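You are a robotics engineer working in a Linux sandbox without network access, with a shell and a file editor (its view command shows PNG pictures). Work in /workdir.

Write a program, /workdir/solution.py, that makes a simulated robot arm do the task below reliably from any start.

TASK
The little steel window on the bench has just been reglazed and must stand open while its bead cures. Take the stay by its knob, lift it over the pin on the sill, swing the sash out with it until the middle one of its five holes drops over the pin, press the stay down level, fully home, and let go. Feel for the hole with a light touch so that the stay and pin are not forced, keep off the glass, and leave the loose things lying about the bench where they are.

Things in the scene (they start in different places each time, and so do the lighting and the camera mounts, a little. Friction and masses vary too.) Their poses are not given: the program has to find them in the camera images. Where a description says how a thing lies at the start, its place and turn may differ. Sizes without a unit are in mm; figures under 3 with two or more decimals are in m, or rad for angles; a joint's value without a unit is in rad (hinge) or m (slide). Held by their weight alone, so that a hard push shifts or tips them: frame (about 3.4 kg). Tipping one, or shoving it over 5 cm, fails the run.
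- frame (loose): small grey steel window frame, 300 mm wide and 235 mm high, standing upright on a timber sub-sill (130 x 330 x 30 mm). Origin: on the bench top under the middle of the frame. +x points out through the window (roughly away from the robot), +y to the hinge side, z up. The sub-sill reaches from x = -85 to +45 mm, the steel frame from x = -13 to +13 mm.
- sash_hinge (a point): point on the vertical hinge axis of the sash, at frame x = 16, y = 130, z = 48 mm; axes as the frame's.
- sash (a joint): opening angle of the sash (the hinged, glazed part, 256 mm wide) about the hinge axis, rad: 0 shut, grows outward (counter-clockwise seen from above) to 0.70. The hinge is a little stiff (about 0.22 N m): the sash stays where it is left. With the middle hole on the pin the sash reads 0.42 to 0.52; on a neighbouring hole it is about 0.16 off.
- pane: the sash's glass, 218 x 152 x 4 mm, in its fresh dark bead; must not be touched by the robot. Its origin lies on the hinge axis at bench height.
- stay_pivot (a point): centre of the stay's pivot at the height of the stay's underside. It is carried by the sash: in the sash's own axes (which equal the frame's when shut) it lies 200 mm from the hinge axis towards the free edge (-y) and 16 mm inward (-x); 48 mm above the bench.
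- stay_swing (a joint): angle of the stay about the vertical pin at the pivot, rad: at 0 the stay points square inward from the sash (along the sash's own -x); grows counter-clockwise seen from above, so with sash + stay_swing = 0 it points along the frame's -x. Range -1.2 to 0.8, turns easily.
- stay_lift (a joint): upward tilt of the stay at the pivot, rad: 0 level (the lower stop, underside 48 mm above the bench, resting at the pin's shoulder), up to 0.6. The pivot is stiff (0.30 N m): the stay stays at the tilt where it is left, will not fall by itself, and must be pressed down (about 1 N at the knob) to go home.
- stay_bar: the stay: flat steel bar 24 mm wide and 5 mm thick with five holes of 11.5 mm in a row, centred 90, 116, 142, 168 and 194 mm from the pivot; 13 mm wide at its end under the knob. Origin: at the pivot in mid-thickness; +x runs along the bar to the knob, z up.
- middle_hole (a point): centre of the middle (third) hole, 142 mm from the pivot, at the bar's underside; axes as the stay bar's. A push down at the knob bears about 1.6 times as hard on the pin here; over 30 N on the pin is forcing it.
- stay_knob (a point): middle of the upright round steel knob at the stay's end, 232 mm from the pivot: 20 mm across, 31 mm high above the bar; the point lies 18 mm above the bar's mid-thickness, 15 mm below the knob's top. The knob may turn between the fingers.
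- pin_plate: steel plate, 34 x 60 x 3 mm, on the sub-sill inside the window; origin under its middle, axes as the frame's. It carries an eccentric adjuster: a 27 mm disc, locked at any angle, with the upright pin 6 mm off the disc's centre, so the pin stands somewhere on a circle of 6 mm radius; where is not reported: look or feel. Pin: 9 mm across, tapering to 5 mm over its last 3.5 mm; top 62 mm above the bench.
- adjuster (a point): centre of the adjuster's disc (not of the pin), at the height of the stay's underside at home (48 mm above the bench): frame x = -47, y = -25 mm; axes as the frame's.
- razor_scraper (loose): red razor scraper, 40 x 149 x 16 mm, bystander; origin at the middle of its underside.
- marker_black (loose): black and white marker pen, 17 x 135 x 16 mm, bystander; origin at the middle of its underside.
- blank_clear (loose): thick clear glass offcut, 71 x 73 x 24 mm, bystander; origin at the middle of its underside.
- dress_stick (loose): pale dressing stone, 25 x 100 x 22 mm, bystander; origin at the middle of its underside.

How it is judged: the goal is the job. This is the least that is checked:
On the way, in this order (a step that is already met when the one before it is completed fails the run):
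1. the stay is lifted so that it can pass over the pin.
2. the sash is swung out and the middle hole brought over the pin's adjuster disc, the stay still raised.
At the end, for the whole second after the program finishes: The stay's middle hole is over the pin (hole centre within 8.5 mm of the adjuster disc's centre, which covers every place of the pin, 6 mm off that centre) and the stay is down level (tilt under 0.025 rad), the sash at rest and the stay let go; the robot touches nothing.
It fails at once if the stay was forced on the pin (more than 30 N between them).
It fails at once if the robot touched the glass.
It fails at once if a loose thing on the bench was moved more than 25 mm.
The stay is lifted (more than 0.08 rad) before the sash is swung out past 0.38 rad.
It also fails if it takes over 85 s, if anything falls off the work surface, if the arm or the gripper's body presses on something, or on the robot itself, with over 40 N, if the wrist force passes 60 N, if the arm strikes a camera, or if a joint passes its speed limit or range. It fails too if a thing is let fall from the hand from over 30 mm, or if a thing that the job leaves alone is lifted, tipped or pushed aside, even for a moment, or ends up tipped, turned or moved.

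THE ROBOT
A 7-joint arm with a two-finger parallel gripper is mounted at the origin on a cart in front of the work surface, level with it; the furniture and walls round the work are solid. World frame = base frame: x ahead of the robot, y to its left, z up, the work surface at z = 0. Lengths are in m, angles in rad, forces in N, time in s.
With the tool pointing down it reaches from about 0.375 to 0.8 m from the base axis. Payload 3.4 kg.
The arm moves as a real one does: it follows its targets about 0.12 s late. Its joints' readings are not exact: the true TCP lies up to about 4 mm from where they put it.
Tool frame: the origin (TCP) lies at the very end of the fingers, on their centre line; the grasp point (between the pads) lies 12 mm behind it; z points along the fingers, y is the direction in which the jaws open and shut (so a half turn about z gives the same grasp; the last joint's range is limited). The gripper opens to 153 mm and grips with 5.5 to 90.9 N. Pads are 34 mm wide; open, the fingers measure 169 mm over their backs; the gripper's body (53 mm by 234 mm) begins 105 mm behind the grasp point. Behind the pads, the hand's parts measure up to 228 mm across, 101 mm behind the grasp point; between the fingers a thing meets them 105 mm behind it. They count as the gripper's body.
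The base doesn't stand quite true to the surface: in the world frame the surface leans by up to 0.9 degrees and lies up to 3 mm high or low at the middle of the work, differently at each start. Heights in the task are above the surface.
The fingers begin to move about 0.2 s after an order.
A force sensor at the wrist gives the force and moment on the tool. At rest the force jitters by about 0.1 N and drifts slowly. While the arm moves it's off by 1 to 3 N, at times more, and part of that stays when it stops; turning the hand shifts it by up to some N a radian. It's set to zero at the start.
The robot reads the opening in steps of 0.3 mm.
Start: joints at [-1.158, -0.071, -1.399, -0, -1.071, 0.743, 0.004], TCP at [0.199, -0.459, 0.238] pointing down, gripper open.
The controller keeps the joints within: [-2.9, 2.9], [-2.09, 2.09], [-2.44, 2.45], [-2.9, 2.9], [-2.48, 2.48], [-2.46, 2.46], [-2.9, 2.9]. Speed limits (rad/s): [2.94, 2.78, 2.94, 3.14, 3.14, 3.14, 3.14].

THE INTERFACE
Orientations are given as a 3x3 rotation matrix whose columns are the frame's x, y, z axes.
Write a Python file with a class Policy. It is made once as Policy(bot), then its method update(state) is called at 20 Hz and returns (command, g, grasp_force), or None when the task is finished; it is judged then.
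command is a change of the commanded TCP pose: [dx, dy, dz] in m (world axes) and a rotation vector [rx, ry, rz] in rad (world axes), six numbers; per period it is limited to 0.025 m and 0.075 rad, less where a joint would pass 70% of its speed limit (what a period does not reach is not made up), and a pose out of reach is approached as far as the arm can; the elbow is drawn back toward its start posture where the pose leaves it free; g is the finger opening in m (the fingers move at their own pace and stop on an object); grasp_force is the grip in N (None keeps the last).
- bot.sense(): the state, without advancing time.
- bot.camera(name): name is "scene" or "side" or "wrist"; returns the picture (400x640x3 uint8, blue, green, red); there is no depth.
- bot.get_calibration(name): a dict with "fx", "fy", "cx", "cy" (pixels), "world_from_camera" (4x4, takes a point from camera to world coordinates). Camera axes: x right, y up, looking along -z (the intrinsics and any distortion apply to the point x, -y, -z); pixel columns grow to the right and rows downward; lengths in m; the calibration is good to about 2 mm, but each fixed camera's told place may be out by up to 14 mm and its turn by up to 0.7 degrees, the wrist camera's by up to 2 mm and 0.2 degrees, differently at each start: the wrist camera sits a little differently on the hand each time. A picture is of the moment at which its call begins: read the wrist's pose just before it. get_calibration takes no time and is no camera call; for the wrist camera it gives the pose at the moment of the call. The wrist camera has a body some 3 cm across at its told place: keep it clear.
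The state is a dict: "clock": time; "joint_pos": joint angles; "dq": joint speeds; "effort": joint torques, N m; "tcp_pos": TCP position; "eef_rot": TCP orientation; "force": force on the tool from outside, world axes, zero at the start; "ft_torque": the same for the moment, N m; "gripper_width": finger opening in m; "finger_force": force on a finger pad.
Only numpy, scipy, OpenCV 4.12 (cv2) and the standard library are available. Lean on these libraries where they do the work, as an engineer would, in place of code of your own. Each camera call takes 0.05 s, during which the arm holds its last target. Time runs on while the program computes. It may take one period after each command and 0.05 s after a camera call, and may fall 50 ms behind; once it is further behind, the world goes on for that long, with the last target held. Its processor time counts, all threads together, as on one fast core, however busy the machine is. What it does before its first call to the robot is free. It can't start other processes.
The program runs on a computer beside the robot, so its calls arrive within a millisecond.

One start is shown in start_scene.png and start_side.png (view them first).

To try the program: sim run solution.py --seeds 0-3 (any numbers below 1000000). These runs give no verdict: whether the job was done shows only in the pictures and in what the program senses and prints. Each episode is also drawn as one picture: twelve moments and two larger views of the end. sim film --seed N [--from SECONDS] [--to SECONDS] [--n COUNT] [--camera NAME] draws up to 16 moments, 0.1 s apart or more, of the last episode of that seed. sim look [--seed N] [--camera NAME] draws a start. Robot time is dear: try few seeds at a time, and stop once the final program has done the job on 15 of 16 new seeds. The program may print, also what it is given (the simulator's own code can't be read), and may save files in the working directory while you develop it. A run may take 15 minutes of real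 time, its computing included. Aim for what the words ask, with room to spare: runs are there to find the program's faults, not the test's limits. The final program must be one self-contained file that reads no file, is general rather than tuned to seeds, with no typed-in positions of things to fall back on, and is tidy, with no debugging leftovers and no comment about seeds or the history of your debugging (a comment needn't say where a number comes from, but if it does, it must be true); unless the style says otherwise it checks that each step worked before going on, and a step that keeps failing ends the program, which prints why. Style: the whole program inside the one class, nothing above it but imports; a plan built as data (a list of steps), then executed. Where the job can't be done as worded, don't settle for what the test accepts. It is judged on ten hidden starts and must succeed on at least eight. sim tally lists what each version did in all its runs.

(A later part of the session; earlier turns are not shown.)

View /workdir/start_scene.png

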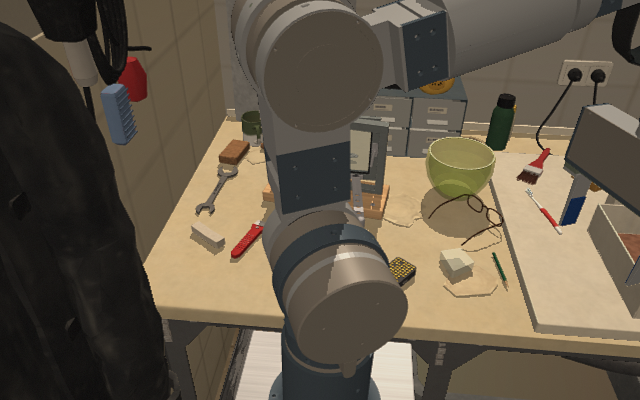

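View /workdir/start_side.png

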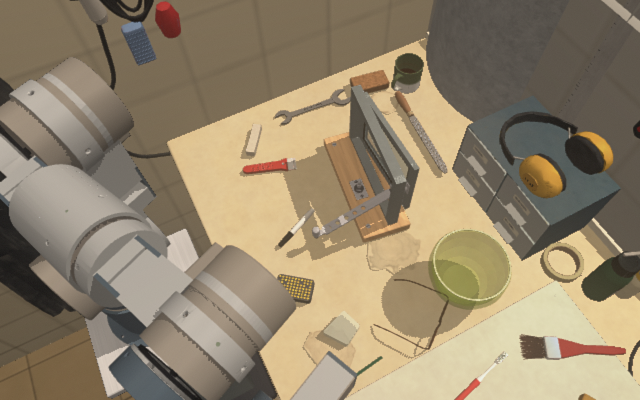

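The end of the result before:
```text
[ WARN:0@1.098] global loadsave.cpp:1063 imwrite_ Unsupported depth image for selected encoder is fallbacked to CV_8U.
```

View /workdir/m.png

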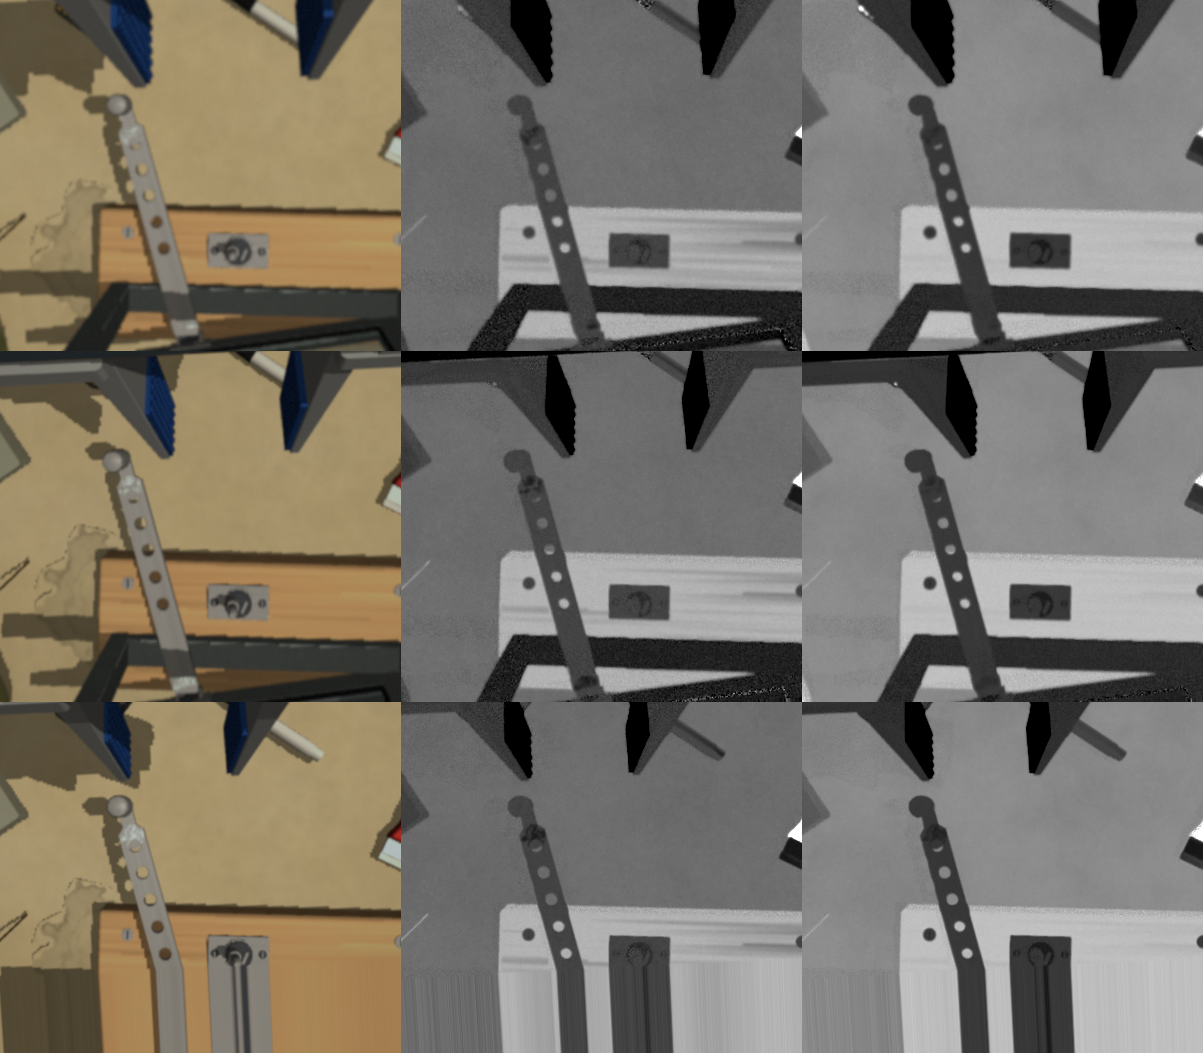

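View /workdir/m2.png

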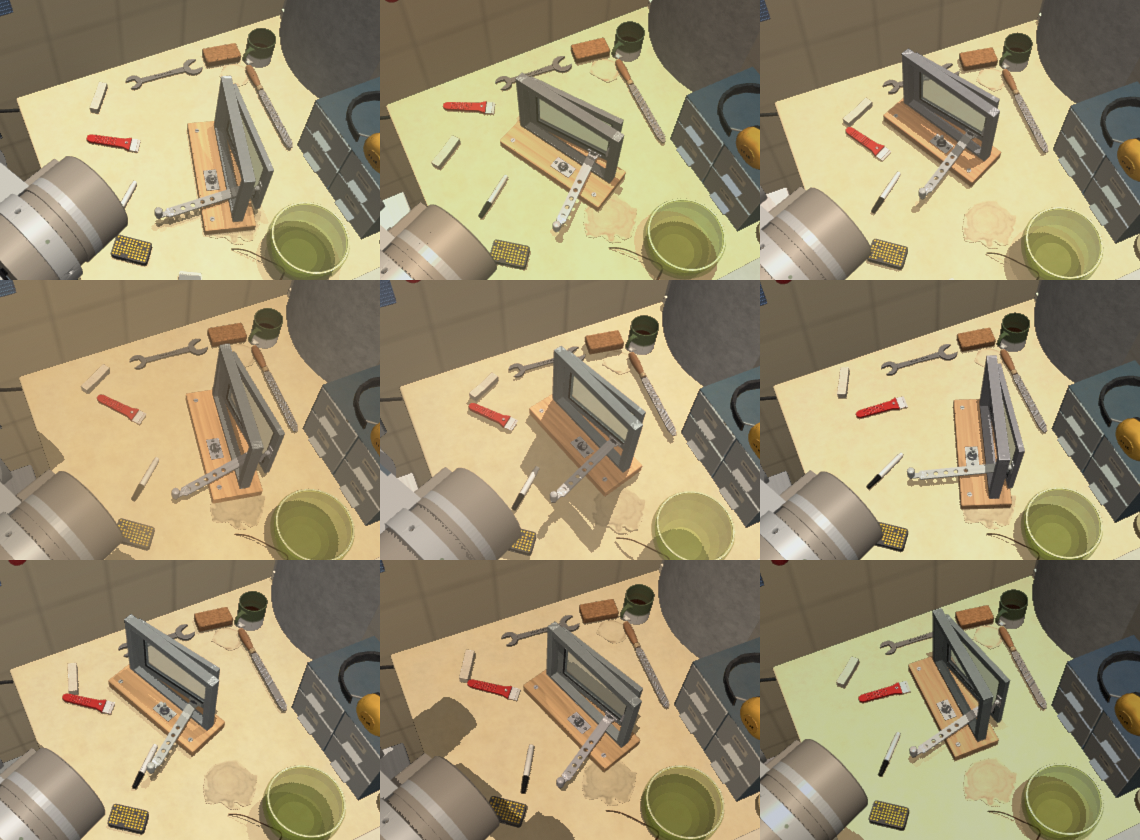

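```bash
cd /workdir; cat > core.py <<'E'
import cv2
import numpy as np
from scipy.ndimage import gaussian_filter1d, map_coordinates
from scipy.optimize import least_squares
from scipy.spatial.transform import Rotation


class Policy:
    PERIOD = 0.05
    HINGE = np.array([0.016, 0.130, 0.048])
    PIVOT_IN_SASH = np.array([-0.016, -0.200, 0.0])
    HOLES = (0.090, 0.116, 0.142, 0.168, 0.194)
    KNOB = np.array([0.232, 0.0, 0.018])

    def __init__(self, bot):
        self.bot = bot
        self.state = bot.sense()
        self.target = self.tcp()
        self.opening, self.grip = 0.15, 10.0
        self.script = self.execute()

    def update(self, state):
        self.state = state
        command = next(self.script, None)
        return None if command is None else (command, self.opening, self.grip)

    @staticmethod
    def pose(position=(0, 0, 0), yaw=0.0, pitch=0.0):
        matrix = np.eye(4)
        matrix[:3, :3] = Rotation.from_euler("ZY", [yaw, pitch]).as_matrix()
        matrix[:3, 3] = position
        return matrix

    @staticmethod
    def place(pose, points):
        return np.asarray(points) @ pose[:3, :3].T + pose[:3, 3]

    @staticmethod
    def heading(pose):
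        return np.arctan2(pose[1, 0], pose[0, 0])

    def tcp(self):
        matrix = np.eye(4)
        matrix[:3, :3], matrix[:3, 3] = self.state["eef_rot"], self.state["tcp_pos"]
        return matrix

    def hand_pose(self, position, yaw, lean):
        return self.pose(position, yaw, np.pi - lean)

    def sash_pose(self, sash):
        return self.pose(self.HINGE, sash)

    def stay_pose(self, sash, swing, lift):
        pivot = self.place(self.sash_pose(sash), self.PIVOT_IN_SASH) + [0, 0, 0.0025]
        return self.frame @ self.pose(pivot, sash + swing + np.pi, -lift)

    def command(self, target):
        turn = Rotation.from_matrix(target[:3, :3] @ self.target[:3, :3].T).as_rotvec()
        shift = target[:3, 3] - self.target[:3, 3]
        self.target = target
        return np.r_[shift, turn]

    def wait(self, seconds):
        for _ in range(round(seconds / self.PERIOD)):
            yield np.zeros(6)

    def move(self, goal, speed=0.2):
        start = self.target
        shift = goal[:3, 3] - start[:3, 3]
        turn = Rotation.from_matrix(goal[:3, :3] @ start[:3, :3].T).as_rotvec()
        n = int(1.5 * max(np.linalg.norm(shift) / speed, np.linalg.norm(turn) / 0.7, 0.3) / self.PERIOD)
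        for t in np.linspace(0, 1, n + 1)[1:]:
            s = t * t * (3 - 2 * t)
            target = np.eye(4)
            target[:3, :3] = Rotation.from_rotvec(s * turn).as_matrix() @ start[:3, :3]
            target[:3, 3] = start[:3, 3] + s * shift
            yield self.command(target)
        yield from self.wait(0.5)

    def look(self):
        calibration = self.bot.get_calibration("wrist")
        return self.make_view(calibration, self.bot.camera("wrist"))

    def make_view(self, calibration, image):
        camera = np.array(calibration["world_from_camera"])
        intrinsics = np.array([[calibration["fx"], 0, calibration["cx"]],
                               [0, calibration["fy"], calibration["cy"]], [0, 0, 1]])
        image = image.astype(np.float32)
        log = np.log(image + 6)
        return {"projection": intrinsics @ np.diag([1, -1, -1]) @ np.linalg.inv(camera)[:3],
                "eye": camera[:3, 3], "image": image,
                "warmth": np.clip((log[..., 1] + log[..., 2]) / 2 - log[..., 0], -0.1, 0.9)}

    @staticmethod
    def project(view, points):
        pixels = points @ view["projection"][:, :3].T + view["projection"][:, 3]
        return pixels[..., :2] / pixels[..., 2:]

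    @staticmethod
    def sample(image, pixels):
        return map_coordinates(image, [pixels[..., 1], pixels[..., 0]], order=1, mode="nearest")

    def find_frame(self, view, centre):
        cell = 0.003
        x, y = np.meshgrid(np.arange(-0.105, 0.003, cell), np.arange(-0.186, 0.187, cell))
        template = np.where((x > -0.087) & (abs(y) < 0.165), 1.0, 0.55).astype(np.float32)
        template[(x > -0.013) & (abs(y) < 0.150)] = 0
        template[(abs(x + 0.047) < 0.017) & (abs(y + 0.025) < 0.030)] = -0.3
        best = (-1, None)
        for yaw in np.arange(-0.9, 0.91, 0.03):
            plane = self.pose([*centre, 0.030], yaw) @ self.pose([-0.33, -0.45, 0])
            warp = view["projection"] @ plane[:, [0, 1, 3]] @ np.diag([cell, cell, 1])
            top = cv2.warpPerspective(view["warmth"], warp, (200, 300), flags=cv2.INTER_LINEAR | cv2.WARP_INVERSE_MAP, borderValue=float(np.median(view["warmth"][:200])))
            _, score, _, (i, j) = cv2.minMaxLoc(cv2.matchTemplate(top, template, cv2.TM_CCOEFF_NORMED))
            if score > best[0]:
                best = (score, plane @ self.pose([i * cell - x[0, 0], j * cell - y[0, 0], -0.030]))
        return best

    def find_stay(self, view):
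        along = np.arange(0.060, 0.205, 0.004)
        holes = np.array(self.HOLES)
        steel = [(x, y, 0) for x in along for y in (-0.009, 0.009)] + [(x, 0, 0) for x in holes - 0.013] * 4 + [(0.232, 0, 0.025)] * 8
        clear = [(x, y, 0) for x in along for y in (-0.016, 0.016)] + [(x, 0, 0) for x in holes] * 4 + [(0.250, 0, 0.025)] * 8
        sash, swing = (a.ravel() for a in np.meshgrid(np.arange(0, 0.40, 0.01), np.arange(-0.8, 0.8, 0.01)))
        turn = np.exp(1j * sash)
        pivot = complex(*self.HINGE[:2]) + turn * complex(*self.PIVOT_IN_SASH[:2])
        means = []
        for points in (np.array(clear), np.array(steel)):
            flat = pivot[:, None] - (turn * np.exp(1j * swing))[:, None] * (points[:, 0] + 1j * points[:, 1])
            local = np.stack([flat.real, flat.imag, np.broadcast_to(points[:, 2] + 0.0505, flat.shape)], -1)
            means.append(self.sample(view["warmth"], self.project(view, self.place(self.frame, local))).mean(1))
        score = means[0] - means[1]
        best = score.argmax()
        return score[best], sash[best], swing[best]

    @staticmethod
    def straight(start, end, normal, low, high, count):
        return np.c_[np.linspace(start, end, count), np.tile([*normal, low, high], (count, 1))]

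    @staticmethod
    def circle(centre, radius, low, high, count):
        angle = np.linspace(0, 2 * np.pi, count, endpoint=False)
        ray = np.c_[np.cos(angle), np.sin(angle)]
        return np.c_[centre + radius * ray, np.sign(radius) * ray * np.sign(radius), np.tile([low, high], (count, 1))]
E
cat > mk.sh <<'E'
#!/bin/bash
# mk.sh base tail out
cat $1 $2 > $3
E
cat > t2.py <<'E'

import pickle,os
np.set_printoptions(precision=4,suppress=True)
Base=Policy
class Policy(Base):
    def snap(s,tag):
        st=s.bot.sense(); c=s.bot.get_calibration('wrist'); im=s.bot.camera('wrist'); s.data.append((tag,st,c,im)); print(tag,st['clock'],st['joint_pos'],st['tcp_pos']-s.target[:3,3]); return s.make_view(c,im)
    def execute(s):
        s.data=[]
        up=s.target.copy(); up[2,3]=.36
        yield from s.move(up,.3)
        yield from s.move(s.hand_pose([.46,0,.34],0,.33),.3)
        v=s.snap('survey')
        sc,s.frame=s.find_frame(v,(.6,0)); ss,a,b=s.find_stay(v); print(sc,s.frame[:3,3],s.heading(s.frame),ss,a,b)
        yaw=s.heading(s.frame)
        if sc>.6:
            s.opening=.06
            k=s.place(s.stay_pose(a,b,0),s.KNOB)
            for tag,p,y,l in [('frame',s.place(s.frame,[-.13,-.01,.19]),yaw,.2),('pin1',s.place(s.frame,[-.135,-.005,.11]),yaw-.2,.1),('pin2',s.place(s.frame,[-.12,-.025,.10]),yaw,.35),('stay',k+[0,0,.06],yaw+a+b,.2),('stay2',k+[0,0,.03],yaw+a+b,.15)]:
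                yield from s.move(s.hand_pose(p,y,l)); s.snap(tag)
        pickle.dump((s.frame,a,b,s.data),open('/workdir/d/p2_%.3f_%.3f.pkl'%tuple(s.frame[:2,3]),'wb'))
E
cat core.py t2.py > dev.py; cat > o.py <<'E'
import pickle,time,numpy as np
from core import Policy
D=pickle.load(open('d/p1_0.pkl','rb'))
s=Policy.__new__(Policy)
v=s.make_view(D[1][2],D[1][3]);t=time.process_time()
sc,s.frame=s.find_frame(v,(.6,0));print(sc,s.frame,time.process_time()-t);print(s.find_stay(v),time.process_time()-t)
print(s.hand_pose([0,0,0],0,.25),D[1][1]['eef_rot'])
E
python3 o.py
```

```text
0.780253529548645 [[ 0.99595273  0.08987855  0.          0.65295067]
 [-0.08987855  0.99595273  0.          0.01931906]
 [ 0.          0.          1.          0.        ]
 [ 0.          0.          0.          1.        ]] 0.23235878
(np.float32(0.34082577), np.float64(0.17), np.float64(0.1400000000000008)) 3.492162171
[[-0.96891242  0.          0.24740396  0.        ]
 [ 0.          1.          0.          0.        ]
 [-0.24740396  0.         -0.96891242  0.        ]
 [ 0.          0.          0.          1.        ]] [[-9.68546803e-01  7.78566190e-04  2.48830231e-01]
 [ 7.47921945e-04  9.99999697e-01 -2.17692782e-04]
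 [-2.48830325e-01 -2.47400572e-05 -9.68547092e-01]]
```

```bash
cd /workdir; python3 - <<'E'
s=open('core.py').read()
s=s.replace('''        return np.asarray(points) @ pose[:3, :3].T + pose[:3, 3]
''','''        points = np.asarray(points, float)
        return cv2.transform(points.reshape(-1, 1, 3), pose[:3]).reshape(points.shape)
''').replace('''    @staticmethod
    def project(view, points):
        pixels = points @ view["projection"][:, :3].T + view["projection"][:, 3]
''','''    def project(self, view, points):
        pixels = self.place(view["projection"], points)
''').replace("        self.bot = bot\n","        cv2.setNumThreads(1)\n        self.bot = bot\n")
open('core.py','w').write(s)
E
python3 o.py; cat core.py t2.py > dev.py; sim run dev.py --seeds 9,10,13 || sim run dev.py --seeds 9-11
```

```text
0.780253529548645 [[ 0.99595273  0.08987855  0.          0.65295067]
 [-0.08987855  0.99595273  0.          0.01931906]
 [ 0.          0.          1.          0.        ]
 [ 0.          0.          0.          1.        ]] 0.21764594400000004
(np.float32(0.34082577), np.float64(0.17), np.float64(0.1400000000000008)) 0.8322280880000001
[[-0.96891242  0.          0.24740396  0.        ]
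 [ 0.          1.          0.          0.        ]
 [-0.24740396  0.         -0.96891242  0.        ]
 [ 0.          0.          0.          1.        ]] [[-9.68546803e-01  7.78566190e-04  2.48830231e-01]
 [ 7.47921945e-04  9.99999697e-01 -2.17692782e-04]
 [-2.48830325e-01 -2.47400572e-05 -9.68547092e-01]]
seed 9: ran (12.95 s, 0.8 s of it while the program computed)
  peaks (forces smoothed over 0.04 s; joint_speed as a share of its limit): {'wrist_N': 2.24, 'joint_speed': 0.27}
  printed:
    survey 4.2 [ 0.0044 -0.5398 -1.6016 -0.0017 -1.1868  0.5615  0.0044] [ 0.     -0.0007  0.0007]
    0.7546653151512146 [0.6198 0.1469 0.    ] 0.42000000000000115 0.2928012 0.1 0.0400000000000007
    frame 6.85 [ 0.1097 -0.2758 -1.6904  0.061  -1.0531  0.4802 -0.3066] [ 0.0005 -0.0004  0.0014]
    pin1 8.0 [ 0.1715 -0.1527 -1.7336  0.005  -1.0035  0.4538 -0.049 ] [ 0.0007 -0.0001  0.0017]
    pin2 9.2 [ 0.0185 -0.3714 -1.983   0.1443 -0.9801  0.2267 -0.4318] [ 0.0011 -0.0001  0.0014]
    stay 10.65 [-0.2139 -0.3382 -1.8605  0.1411 -1.0665  0.409  -0.7778] [-0.      0.      0.0005]
    stay2 11.6 [-0.1725 -0.2749 -1.8632  0.1019 -1.0391  0.4012 -0.7402] [ 0.0002 -0.0004  0.001 ]
seed 10: ran (12.7 s, 0.45 s of it while the program computed)
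  peaks (forces smoothed over 0.04 s; joint_speed as a share of its limit): {'wrist_N': 2.19, 'joint_speed': 0.37}
  printed:
    survey 4.2 [ 0.0054 -0.5394 -1.6021 -0.002  -1.1868  0.5615  0.0054] [-0.0001 -0.0004  0.0002]
    0.774886429309845 [ 0.6656  0.0198 -0.    ] -0.20999999999999938 0.3854999 0.2 0.1600000000000008
    frame 6.45 [ 0.1345 -0.1971 -1.6319 -0.0675 -1.0163  0.4999  0.3415] [0.0003 0.0001 0.001 ]
    pin1 7.6 [ 0.1315 -0.052  -1.6465 -0.0523 -0.9663  0.4929  0.5451] [ 0.0004 -0.0001  0.0013]
    pin2 8.8 [ 0.1521 -0.3139 -1.9469 -0.1318 -0.9536  0.2278  0.3924] [0.0011 0.     0.0007]
    stay 10.4 [-0.2779 -0.3823 -1.8937  0.0834 -1.0787  0.3688 -0.4318] [0.0002 0.0004 0.0003]
    stay2 11.35 [-0.2527 -0.3083 -1.8899  0.0595 -1.0479  0.3723 -0.4081] [0.0005 0.0001 0.001 ]
seed 13: ran (12.48 s, 0.18 s of it while the program computed)
  peaks (forces smoothed over 0.04 s; joint_speed as a share of its limit): {'wrist_N': 2.23, 'joint_speed': 0.31}
  printed:
    survey 4.2 [ 0.0044 -0.5397 -1.6016 -0.0017 -1.1868  0.5615  0.0045] [ 0.     -0.0007  0.0007]
    0.638607382774353 [0.5789 0.145  0.    ] 0.3300000000000011 0.30121186 0.1 0.21000000000000085
    frame 6.2333 [ 0.1694 -0.4155 -1.7927  0.0317 -1.1188  0.4456 -0.1573] [ 0.0005 -0.0005  0.0012]
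    pin1 7.3833 [ 0.2235 -0.2856 -1.8415 -0.0094 -1.0628  0.4196  0.0937] [ 0.0007 -0.0001  0.0017]
    pin2 8.5833 [ 0.0901 -0.5451 -2.1004  0.0863 -1.0598  0.1851 -0.2542] [ 0.0009 -0.0001  0.0012]
    stay 10.1833 [-0.3057 -0.4183 -1.9171  0.1634 -1.1155  0.4096 -0.9444] [-0.0001  0.0002  0.0003]
    stay2 11.1333 [-0.2544 -0.3621 -1.9279  0.1183 -1.0874  0.3928 -0.8994] [ 0.0004 -0.0005  0.001 ]
seed 9 drawn, picture: /workdir/pics/film_5_9.png
seed 10 drawn, picture: /workdir/pics/film_5_10.png
seed 13 drawn, picture: /workdir/pics/film_5_13.png
3 run
```

```bash
cd /workdir; python3 -c "
import numpy as np,cv2,pickle,glob
from core import Policy
s=Policy.__new__(Policy)
cols=[];rows=[]
for f in sorted(glob.glob('d/p2*')):
    fr,a,b,D=pickle.load(open(f,'rb'))
    cols.append(np.vstack([d[3][:260] for d in D]))
    r=[]
    for d in D[1:4]:
        v=s.make_view(d[2],d[3]); p=s.project(v,s.place(fr,[-.047,-.025,.045]))
        r.append(cv2.resize(cv2.getRectSubPix(d[3],(100,80),tuple(p)),None,fx=6,fy=6,interpolation=cv2.INTER_CUBIC))
    rows.append(np.hstack(r))
cv2.imwrite('m.png',np.hstack(cols));cv2.imwrite('m2.png',np.vstack(rows))"
```

View /workdir/m.png

View /workdir/m2.png

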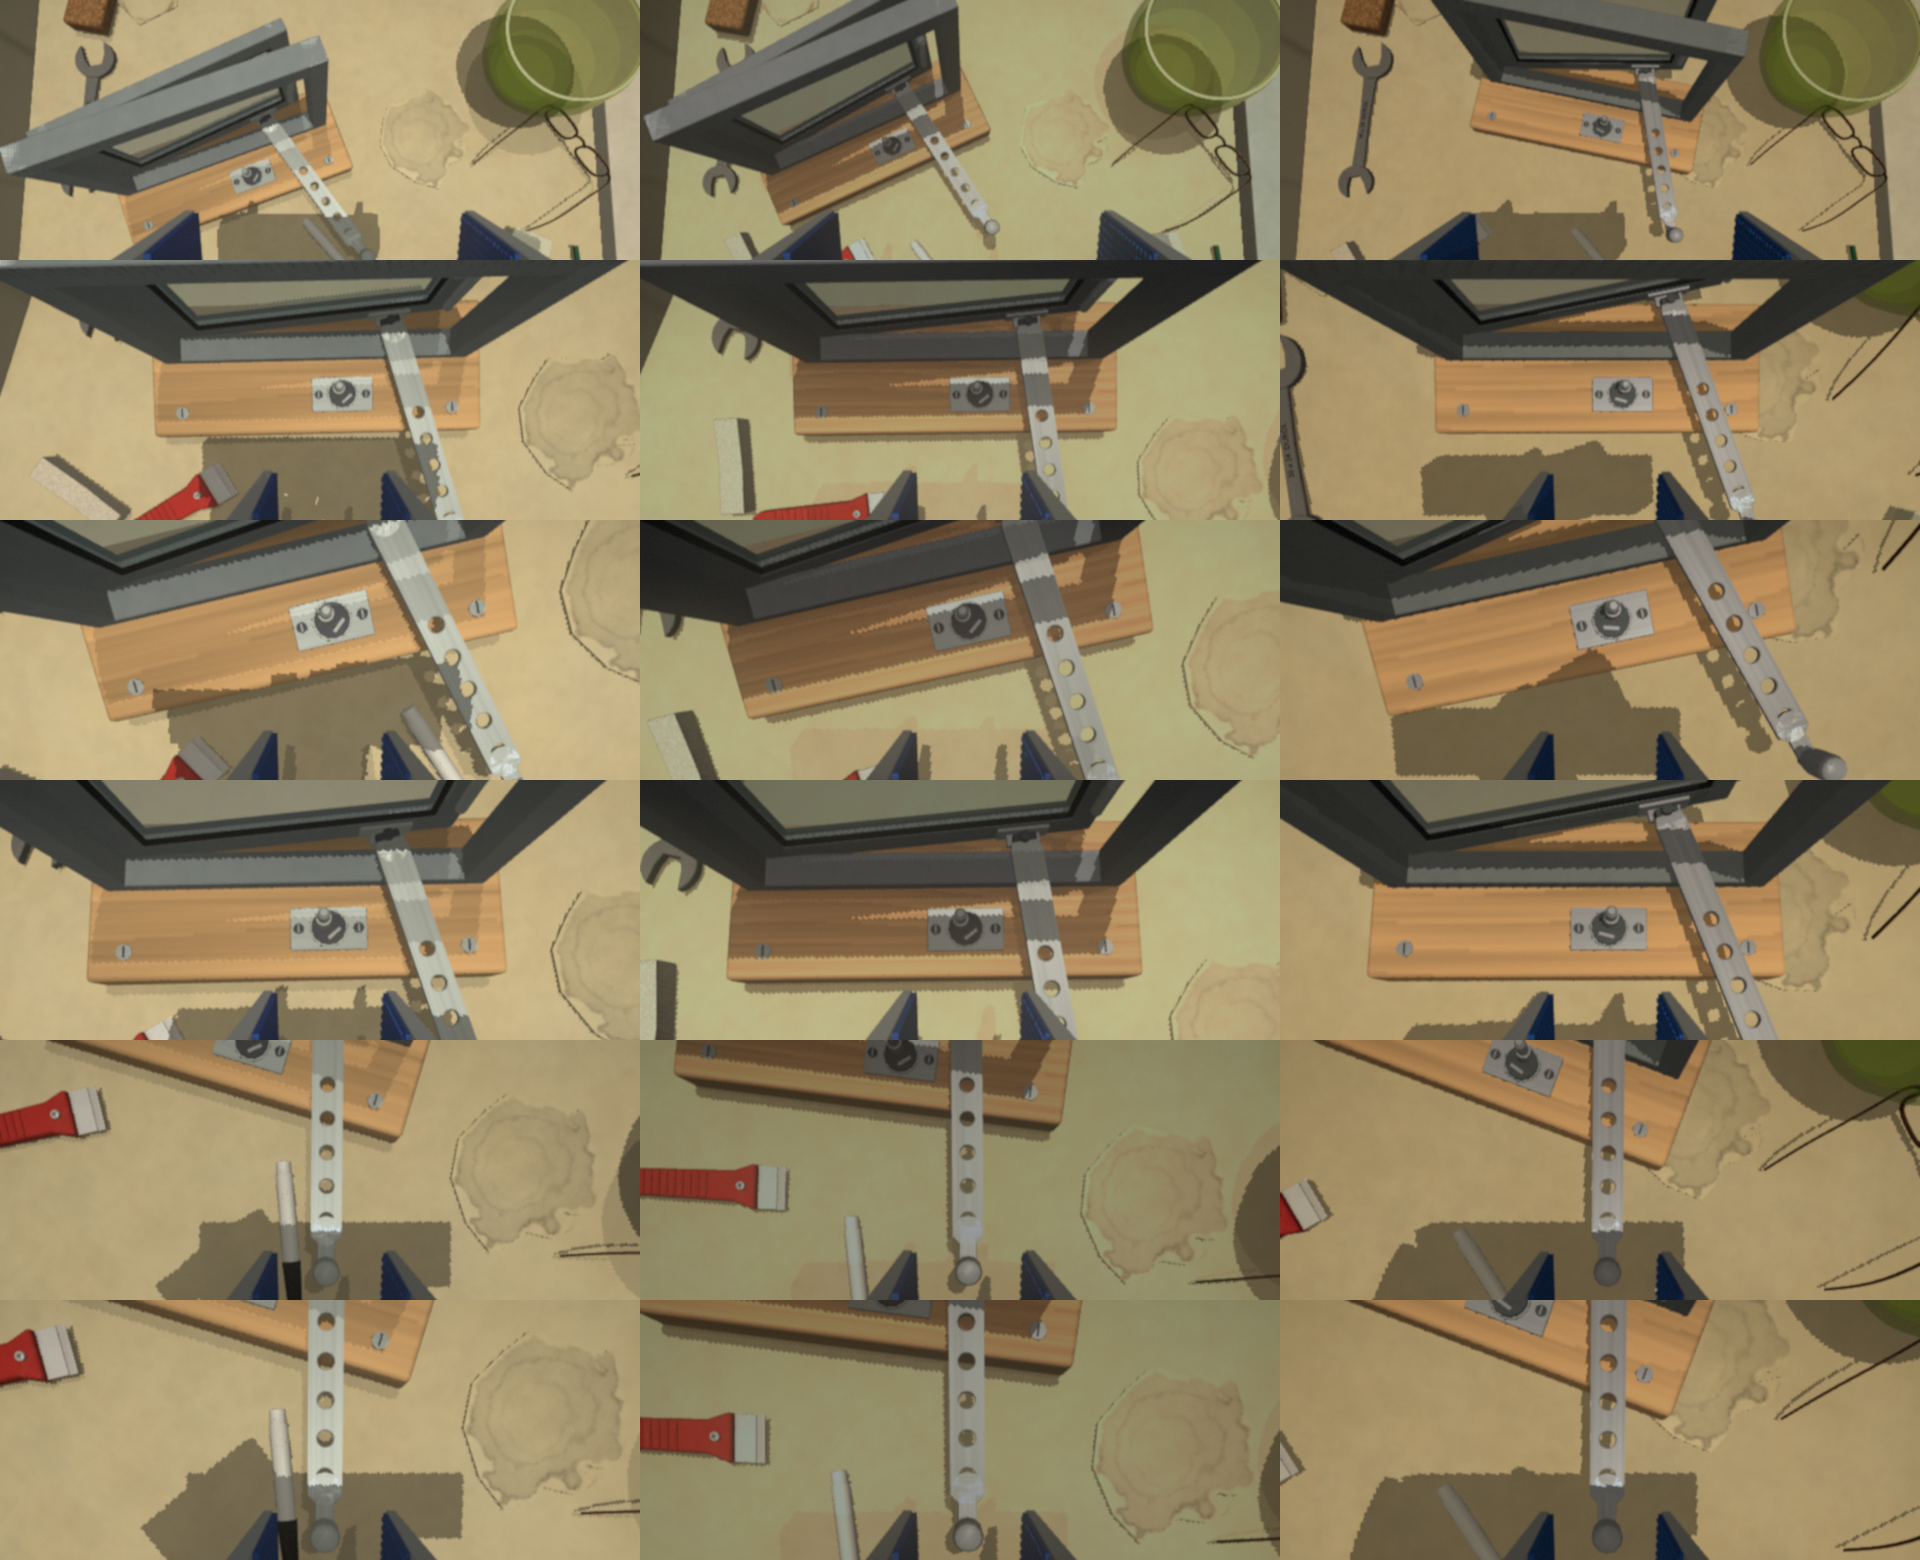

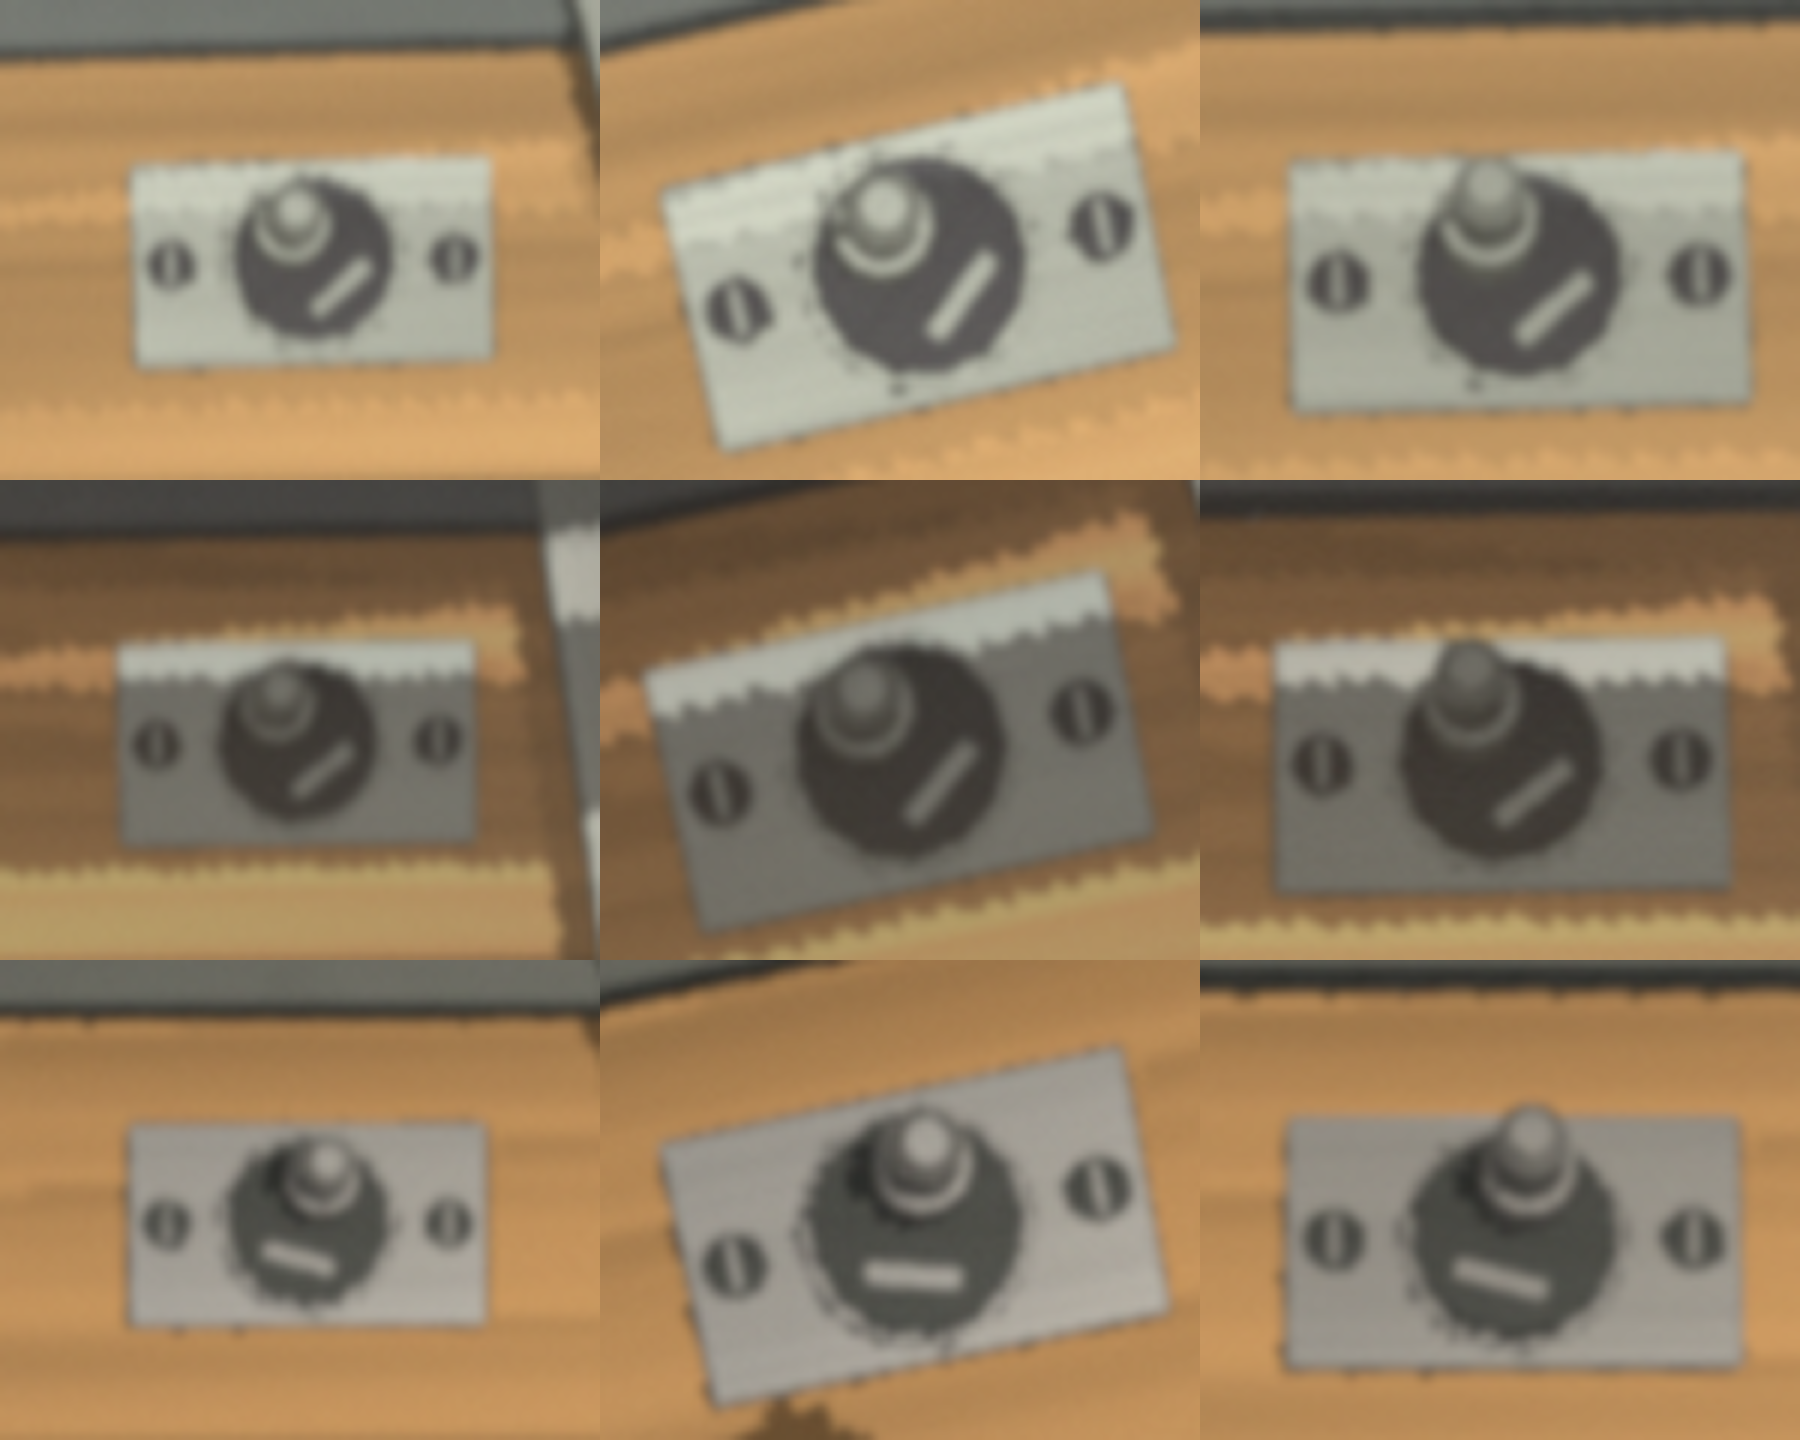

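```bash
cd /workdir; python3 - <<'E'
s=open('core.py').read()
s=s[:s.index("    @staticmethod\n    def straight")]
s+='''    @staticmethod
    def straight(start, end, normal, low, high, count):
        return np.c_[np.linspace(start, end, count), np.tile([*normal, low, high, 1], (count, 1))]

    @staticmethod
    def circle(centre, radius, low, high, count, hole=False):
        angle = np.linspace(0, 2 * np.pi, count, endpoint=False)
        ray = np.c_[np.cos(angle), np.sin(angle)]
        return np.c_[centre + radius * ray, -ray if hole else ray, np.tile([low, high, 1], (count, 1))]

    def frame_outline(self):
        steel = [self.straight((-0.013, -0.140), (-0.013, 0.140), (-1, 0), 0.030, 0.030, 30)]
        timber = [self.straight((-0.085, -0.150), (-0.085, 0.150), (-1, 0), 0.001, 0.029, 30)]
        for side in (-1, 1):
            x, y = -0.047 + side * 0.017, -0.025 + side * 0.030
            steel.append(self.straight((x, -0.052), (x, 0.002), (side, 0), 0.030, 0.033, 20))
            steel.append(self.straight((-0.061, y), (-0.033, y), (0, side), 0.030, 0.033, 20))
            timber.append(self.straight((-0.078, side * 0.165), (-0.020, side * 0.165), (0, side), 0.001, 0.029, 10))
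        return np.vstack(steel + [np.vstack(timber) * [1, 1, 1, 1, 1, 1, -1]])

    def stay_outline(self):
        parts = [self.straight((0.060, side * 0.012), (0.190, side * 0.012), (0, side), -0.0025, 0.0025, 25) for side in (-1, 1)]
        parts += [self.circle((x, 0), 0.00575, -0.0025, 0.0025, 16, hole=True) for x in self.HOLES[:4]]
        return np.vstack(parts)

    def find_edges(self, view, pose, outline, reach):
        flat, normal, (low, high, sign) = outline[:, :2], outline[:, 2:4], outline[:, 4:].T
        eye = self.place(np.linalg.inv(pose), view["eye"])
        wall_shows = ((eye[:2] - flat) * normal).sum(1) > 0
        points = np.c_[flat, np.where(wall_shows, low, high)]
        pixels = self.project(view, self.place(pose, points))
        tangent = self.project(view, self.place(pose, points + 1e-4 * np.c_[-normal[:, 1], normal[:, 0], 0 * low])) - pixels
        across = np.c_[-tangent[:, 1], tangent[:, 0]] / np.linalg.norm(tangent, axis=1)[:, None]
        offsets = np.arange(-reach - 2, reach + 2.01, 0.25)
        profile = self.sample(view["warmth"], pixels[:, None] + offsets[:, None] * across[:, None])
        slope = (gaussian_filter1d(profile, 3, order=1, mode="nearest") * 4 * sign[:, None])[:, 8:-8]
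        peak = slope.argmax(1)
        found = pixels + offsets[8 + peak, None] * across
        visible = (pixels > 3).all(1) & (pixels < (636, 285)).all(1)
        good = visible & (slope.max(1) > 0.02) & (peak > 0) & (peak < slope.shape[1] - 1)
        return points[good], found[good], across[good], visible.sum()

    def fit(self, views, guess, outline, spread, reaches=(8, 4, 2.5, 2.5)):
        def moved(change):
            step = np.eye(4)
            step[:3, :3], step[:3, 3] = Rotation.from_rotvec((change * spread)[3:]).as_matrix(), (change * spread)[:3]
            return guess @ step

        def misses(change):
            pose = moved(change)
            return np.concatenate([((self.project(view, self.place(pose, points)) - found) * across).sum(1)
                                   for view, (points, found, across, _) in zip(views, edges)])

        change = np.zeros(6)
        for reach in reaches:
            edges = [self.find_edges(view, moved(change), outline, reach) for view in views]
            if min(len(e[0]) for e in edges) < 20:
                return guess, 0.0
            change = least_squares(lambda c: np.r_[misses(c), 0.5 * c], change, loss="soft_l1", f_scale=0.5, max_nfev=15).x
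        self.dbg = edges, misses(change)
        return moved(change), (abs(misses(change)) < 1).sum() / sum(e[3] for e in edges)
'''
open('core.py','w').write(s)
E
cat > o.py <<'E'
import pickle,time,numpy as np,glob,cv2
from core import Policy,Rotation
np.set_printoptions(precision=2,suppress=True)
s=Policy.__new__(Policy)
def pr(T,p): return np.r_[s.place(T,p)*1000,Rotation.from_matrix(T[:3,:3]).as_euler('ZYX',degrees=True)]
rows=[];rows2=[]
for f in sorted(glob.glob('d/p2*')):
    fr,a,b,D=pickle.load(open(f,'rb')); V=[s.make_view(d[2],d[3]) for d in D];print(f)
    sp=np.array([.01,.01,.004,.01,.01,.05])
    for ids in ([0],[1],[2],[3],[0,1,2,3]):
        t=time.process_time();F,q=s.fit([V[i] for i in ids],fr,s.frame_outline(),sp);print(ids,pr(F,[-.047,-.025,.033]),round(q,2),np.median(abs(s.dbg[1])).round(2),round(time.process_time()-t,2))
    s.frame=F
    ims=[]
    for i in (2,):
        im=cv2.resize(D[i][3][:260],None,fx=2,fy=2)
        p,fo,ac,_=s.dbg[0][i]; q=s.project(V[i],s.place(F,p)); m=((fo-q)*ac).sum(1)
        for u,v in zip(q,q+ac*m[:,None]*10): cv2.line(im,tuple((u*2+.5).round().astype(int)),tuple((v*2+.5).round().astype(int)),(0,0,255))
        rows.append(im)
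    r=[]
    for i in (1,2,3):
      for z in (.036,):
        x,y=np.meshgrid(np.arange(.02,-.02,-.0001),np.arange(.02,-.02,-.0001),indexing='ij')
        im=s.sample(V[i]['image'][...,1],s.project(V[i],s.place(F,np.stack([x-.047,y-.025,0*x+z],-1))))
        im=cv2.cvtColor(cv2.normalize(im,None,0,255,cv2.NORM_MINMAX).astype('u1'),8);cv2.circle(im,(200,200),135,(0,0,255));cv2.circle(im,(200,200),60,(0,0,255));r.append(im)
    rows2.append(np.hstack(r))
    sc,a,b=s.find_stay(V[1]);S0=s.stay_pose(a,b,0);print(sc,a,b,pr(S0,s.KNOB))
    for ids in ([1],[2],[4],[5],[1,2,4,5]):
        S,q=s.fit([V[i] for i in ids],S0,s.stay_outline(),np.array([.005,.005,.002,.005,.01,.05]));print(ids,pr(S,s.KNOB),s.place(np.linalg.inv(F)@S,[0,0,0])*1000,round(q,2),np.median(abs(s.dbg[1])).round(2))
cv2.imwrite('m.png',np.vstack(rows));cv2.imwrite('m2.png',np.vstack(rows2))
E
python3 o.py
```

View /workdir/m.png

View /workdir/m2.png

```text
d/p2_0.579_0.145.pkl
[0] [541.42 102.98  36.42  20.1   -2.69  -0.33] 0.91 0.25 0.04
[1] [541.46 103.16  35.58  20.19  -0.32   0.3 ] 0.88 0.47 0.03
[2] [540.45 103.26  36.42  20.23  -2.76   0.22] 0.84 0.27 0.07
[3] [540.75 102.81  36.14  20.18  -1.51   0.29] 0.91 0.26 0.03
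[0, 1, 2, 3] [540.83 103.01  36.09  20.23  -2.13   0.27] 0.86 0.5 0.05
0.26207384 0.21 0.0400000000000007 [ 447.42  -39.58   66.04 -145.44    2.13    0.26]
[1] [ 451.34  -39.49   72.68 -143.35    1.41    0.31] [ 43.52 -62.07  54.1 ] 0.82 0.24
[2] [ 450.92  -38.64   73.7  -143.66    0.42    0.36] [ 43.43 -62.42  51.15] 0.84 0.24
[4] [ 451.99  -40.54   78.41 -143.83   -1.56    0.28] [ 43.16 -65.45  47.84] 0.83 0.24
[5] [ 452.    -40.31   76.42 -143.84   -0.9     0.28] [ 43.53 -65.16  48.51] 0.98 0.25
[1, 2, 4, 5] [ 452.51  -40.12   69.05 -143.57    0.3     0.22] [ 44.08 -64.03  45.97] 0.67 0.5
d/p2_0.620_0.147.pkl
[0] [585.83 104.32  31.72  24.95  -8.14  -0.41] 0.88 0.26 0.03
[1] [585.52 104.14  32.8   24.85  -0.34  -0.16] 0.94 0.27 0.02
[2] [584.61 104.11  33.72  24.86  -2.3   -0.14] 0.91 0.25 0.04
[3] [584.8  103.58  33.54  24.86  -3.1   -0.17] 0.84 0.26 0.03
[0, 1, 2, 3] [584.83 103.88  33.68  24.86  -3.28  -0.23] 0.85 0.27 0.05
0.23328385 0.24 -0.09999999999999942 [ 492.59  -21.86   61.72 -147.1     3.21    0.68]
[1] [ 489.61  -21.82   68.73 -146.84    2.3     0.71] [ 45.26 -65.77  53.99] 0.8 0.25
[2] [ 489.25  -21.25   69.78 -147.06    1.39    0.81] [ 44.98 -66.02  51.36] 0.85 0.25
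[4] [ 489.71  -21.95   80.29 -147.42   -2.33    0.69] [ 43.75 -68.4   46.86] 0.84 0.24
[5] [ 489.77  -21.68   76.9  -147.47   -1.28    0.68] [ 44.45 -68.32  47.65] 1.0 0.24
[1, 2, 4, 5] [ 490.27  -21.54   69.26 -147.21    0.25    0.66] [ 45.28 -67.3   46.17] 0.77 0.49
d/p2_0.666_0.020.pkl
[0] [612.33   3.53  34.22 -12.01  -3.35   0.11] 0.96 0.25 0.03
[1] [611.9    3.8   33.31 -11.97  -0.31   0.42] 0.81 0.27 0.02
[2] [611.66   3.94  34.2  -11.87  -2.63   0.44] 0.77 0.25 0.04
[3] [611.81   3.77  33.8  -11.96  -0.98   0.43] 0.8 0.26 0.02
[0, 1, 2, 3] [611.8    3.81  34.03 -11.97  -1.42   0.42] 0.85 0.48 0.04
0.35309067 0.21 0.1500000000000008 [ 459.58  -92.65   65.42 -171.34    1.48    0.11]
[1] [ 457.41  -90.04   70.42 -171.79    0.51    0.12] [ 39.83 -68.66  51.65] 0.99 0.23
[2] [ 457.59  -89.97   70.8  -171.93   -0.04    0.18] [ 39.99 -69.16  49.8 ] 0.97 0.26
[4] [ 456.93  -91.9    74.26 -171.85   -0.73    0.17] [ 39.42 -70.94  50.49] 0.97 0.25
[5] [ 457.01  -91.81   74.21 -171.89   -0.84    0.16] [ 39.48 -70.99  49.98] 1.0 0.25
[1, 2, 4, 5] [ 457.49  -91.87   65.45 -171.68    0.81    0.27] [ 40.13 -70.04  47.89] 0.9 0.49
```

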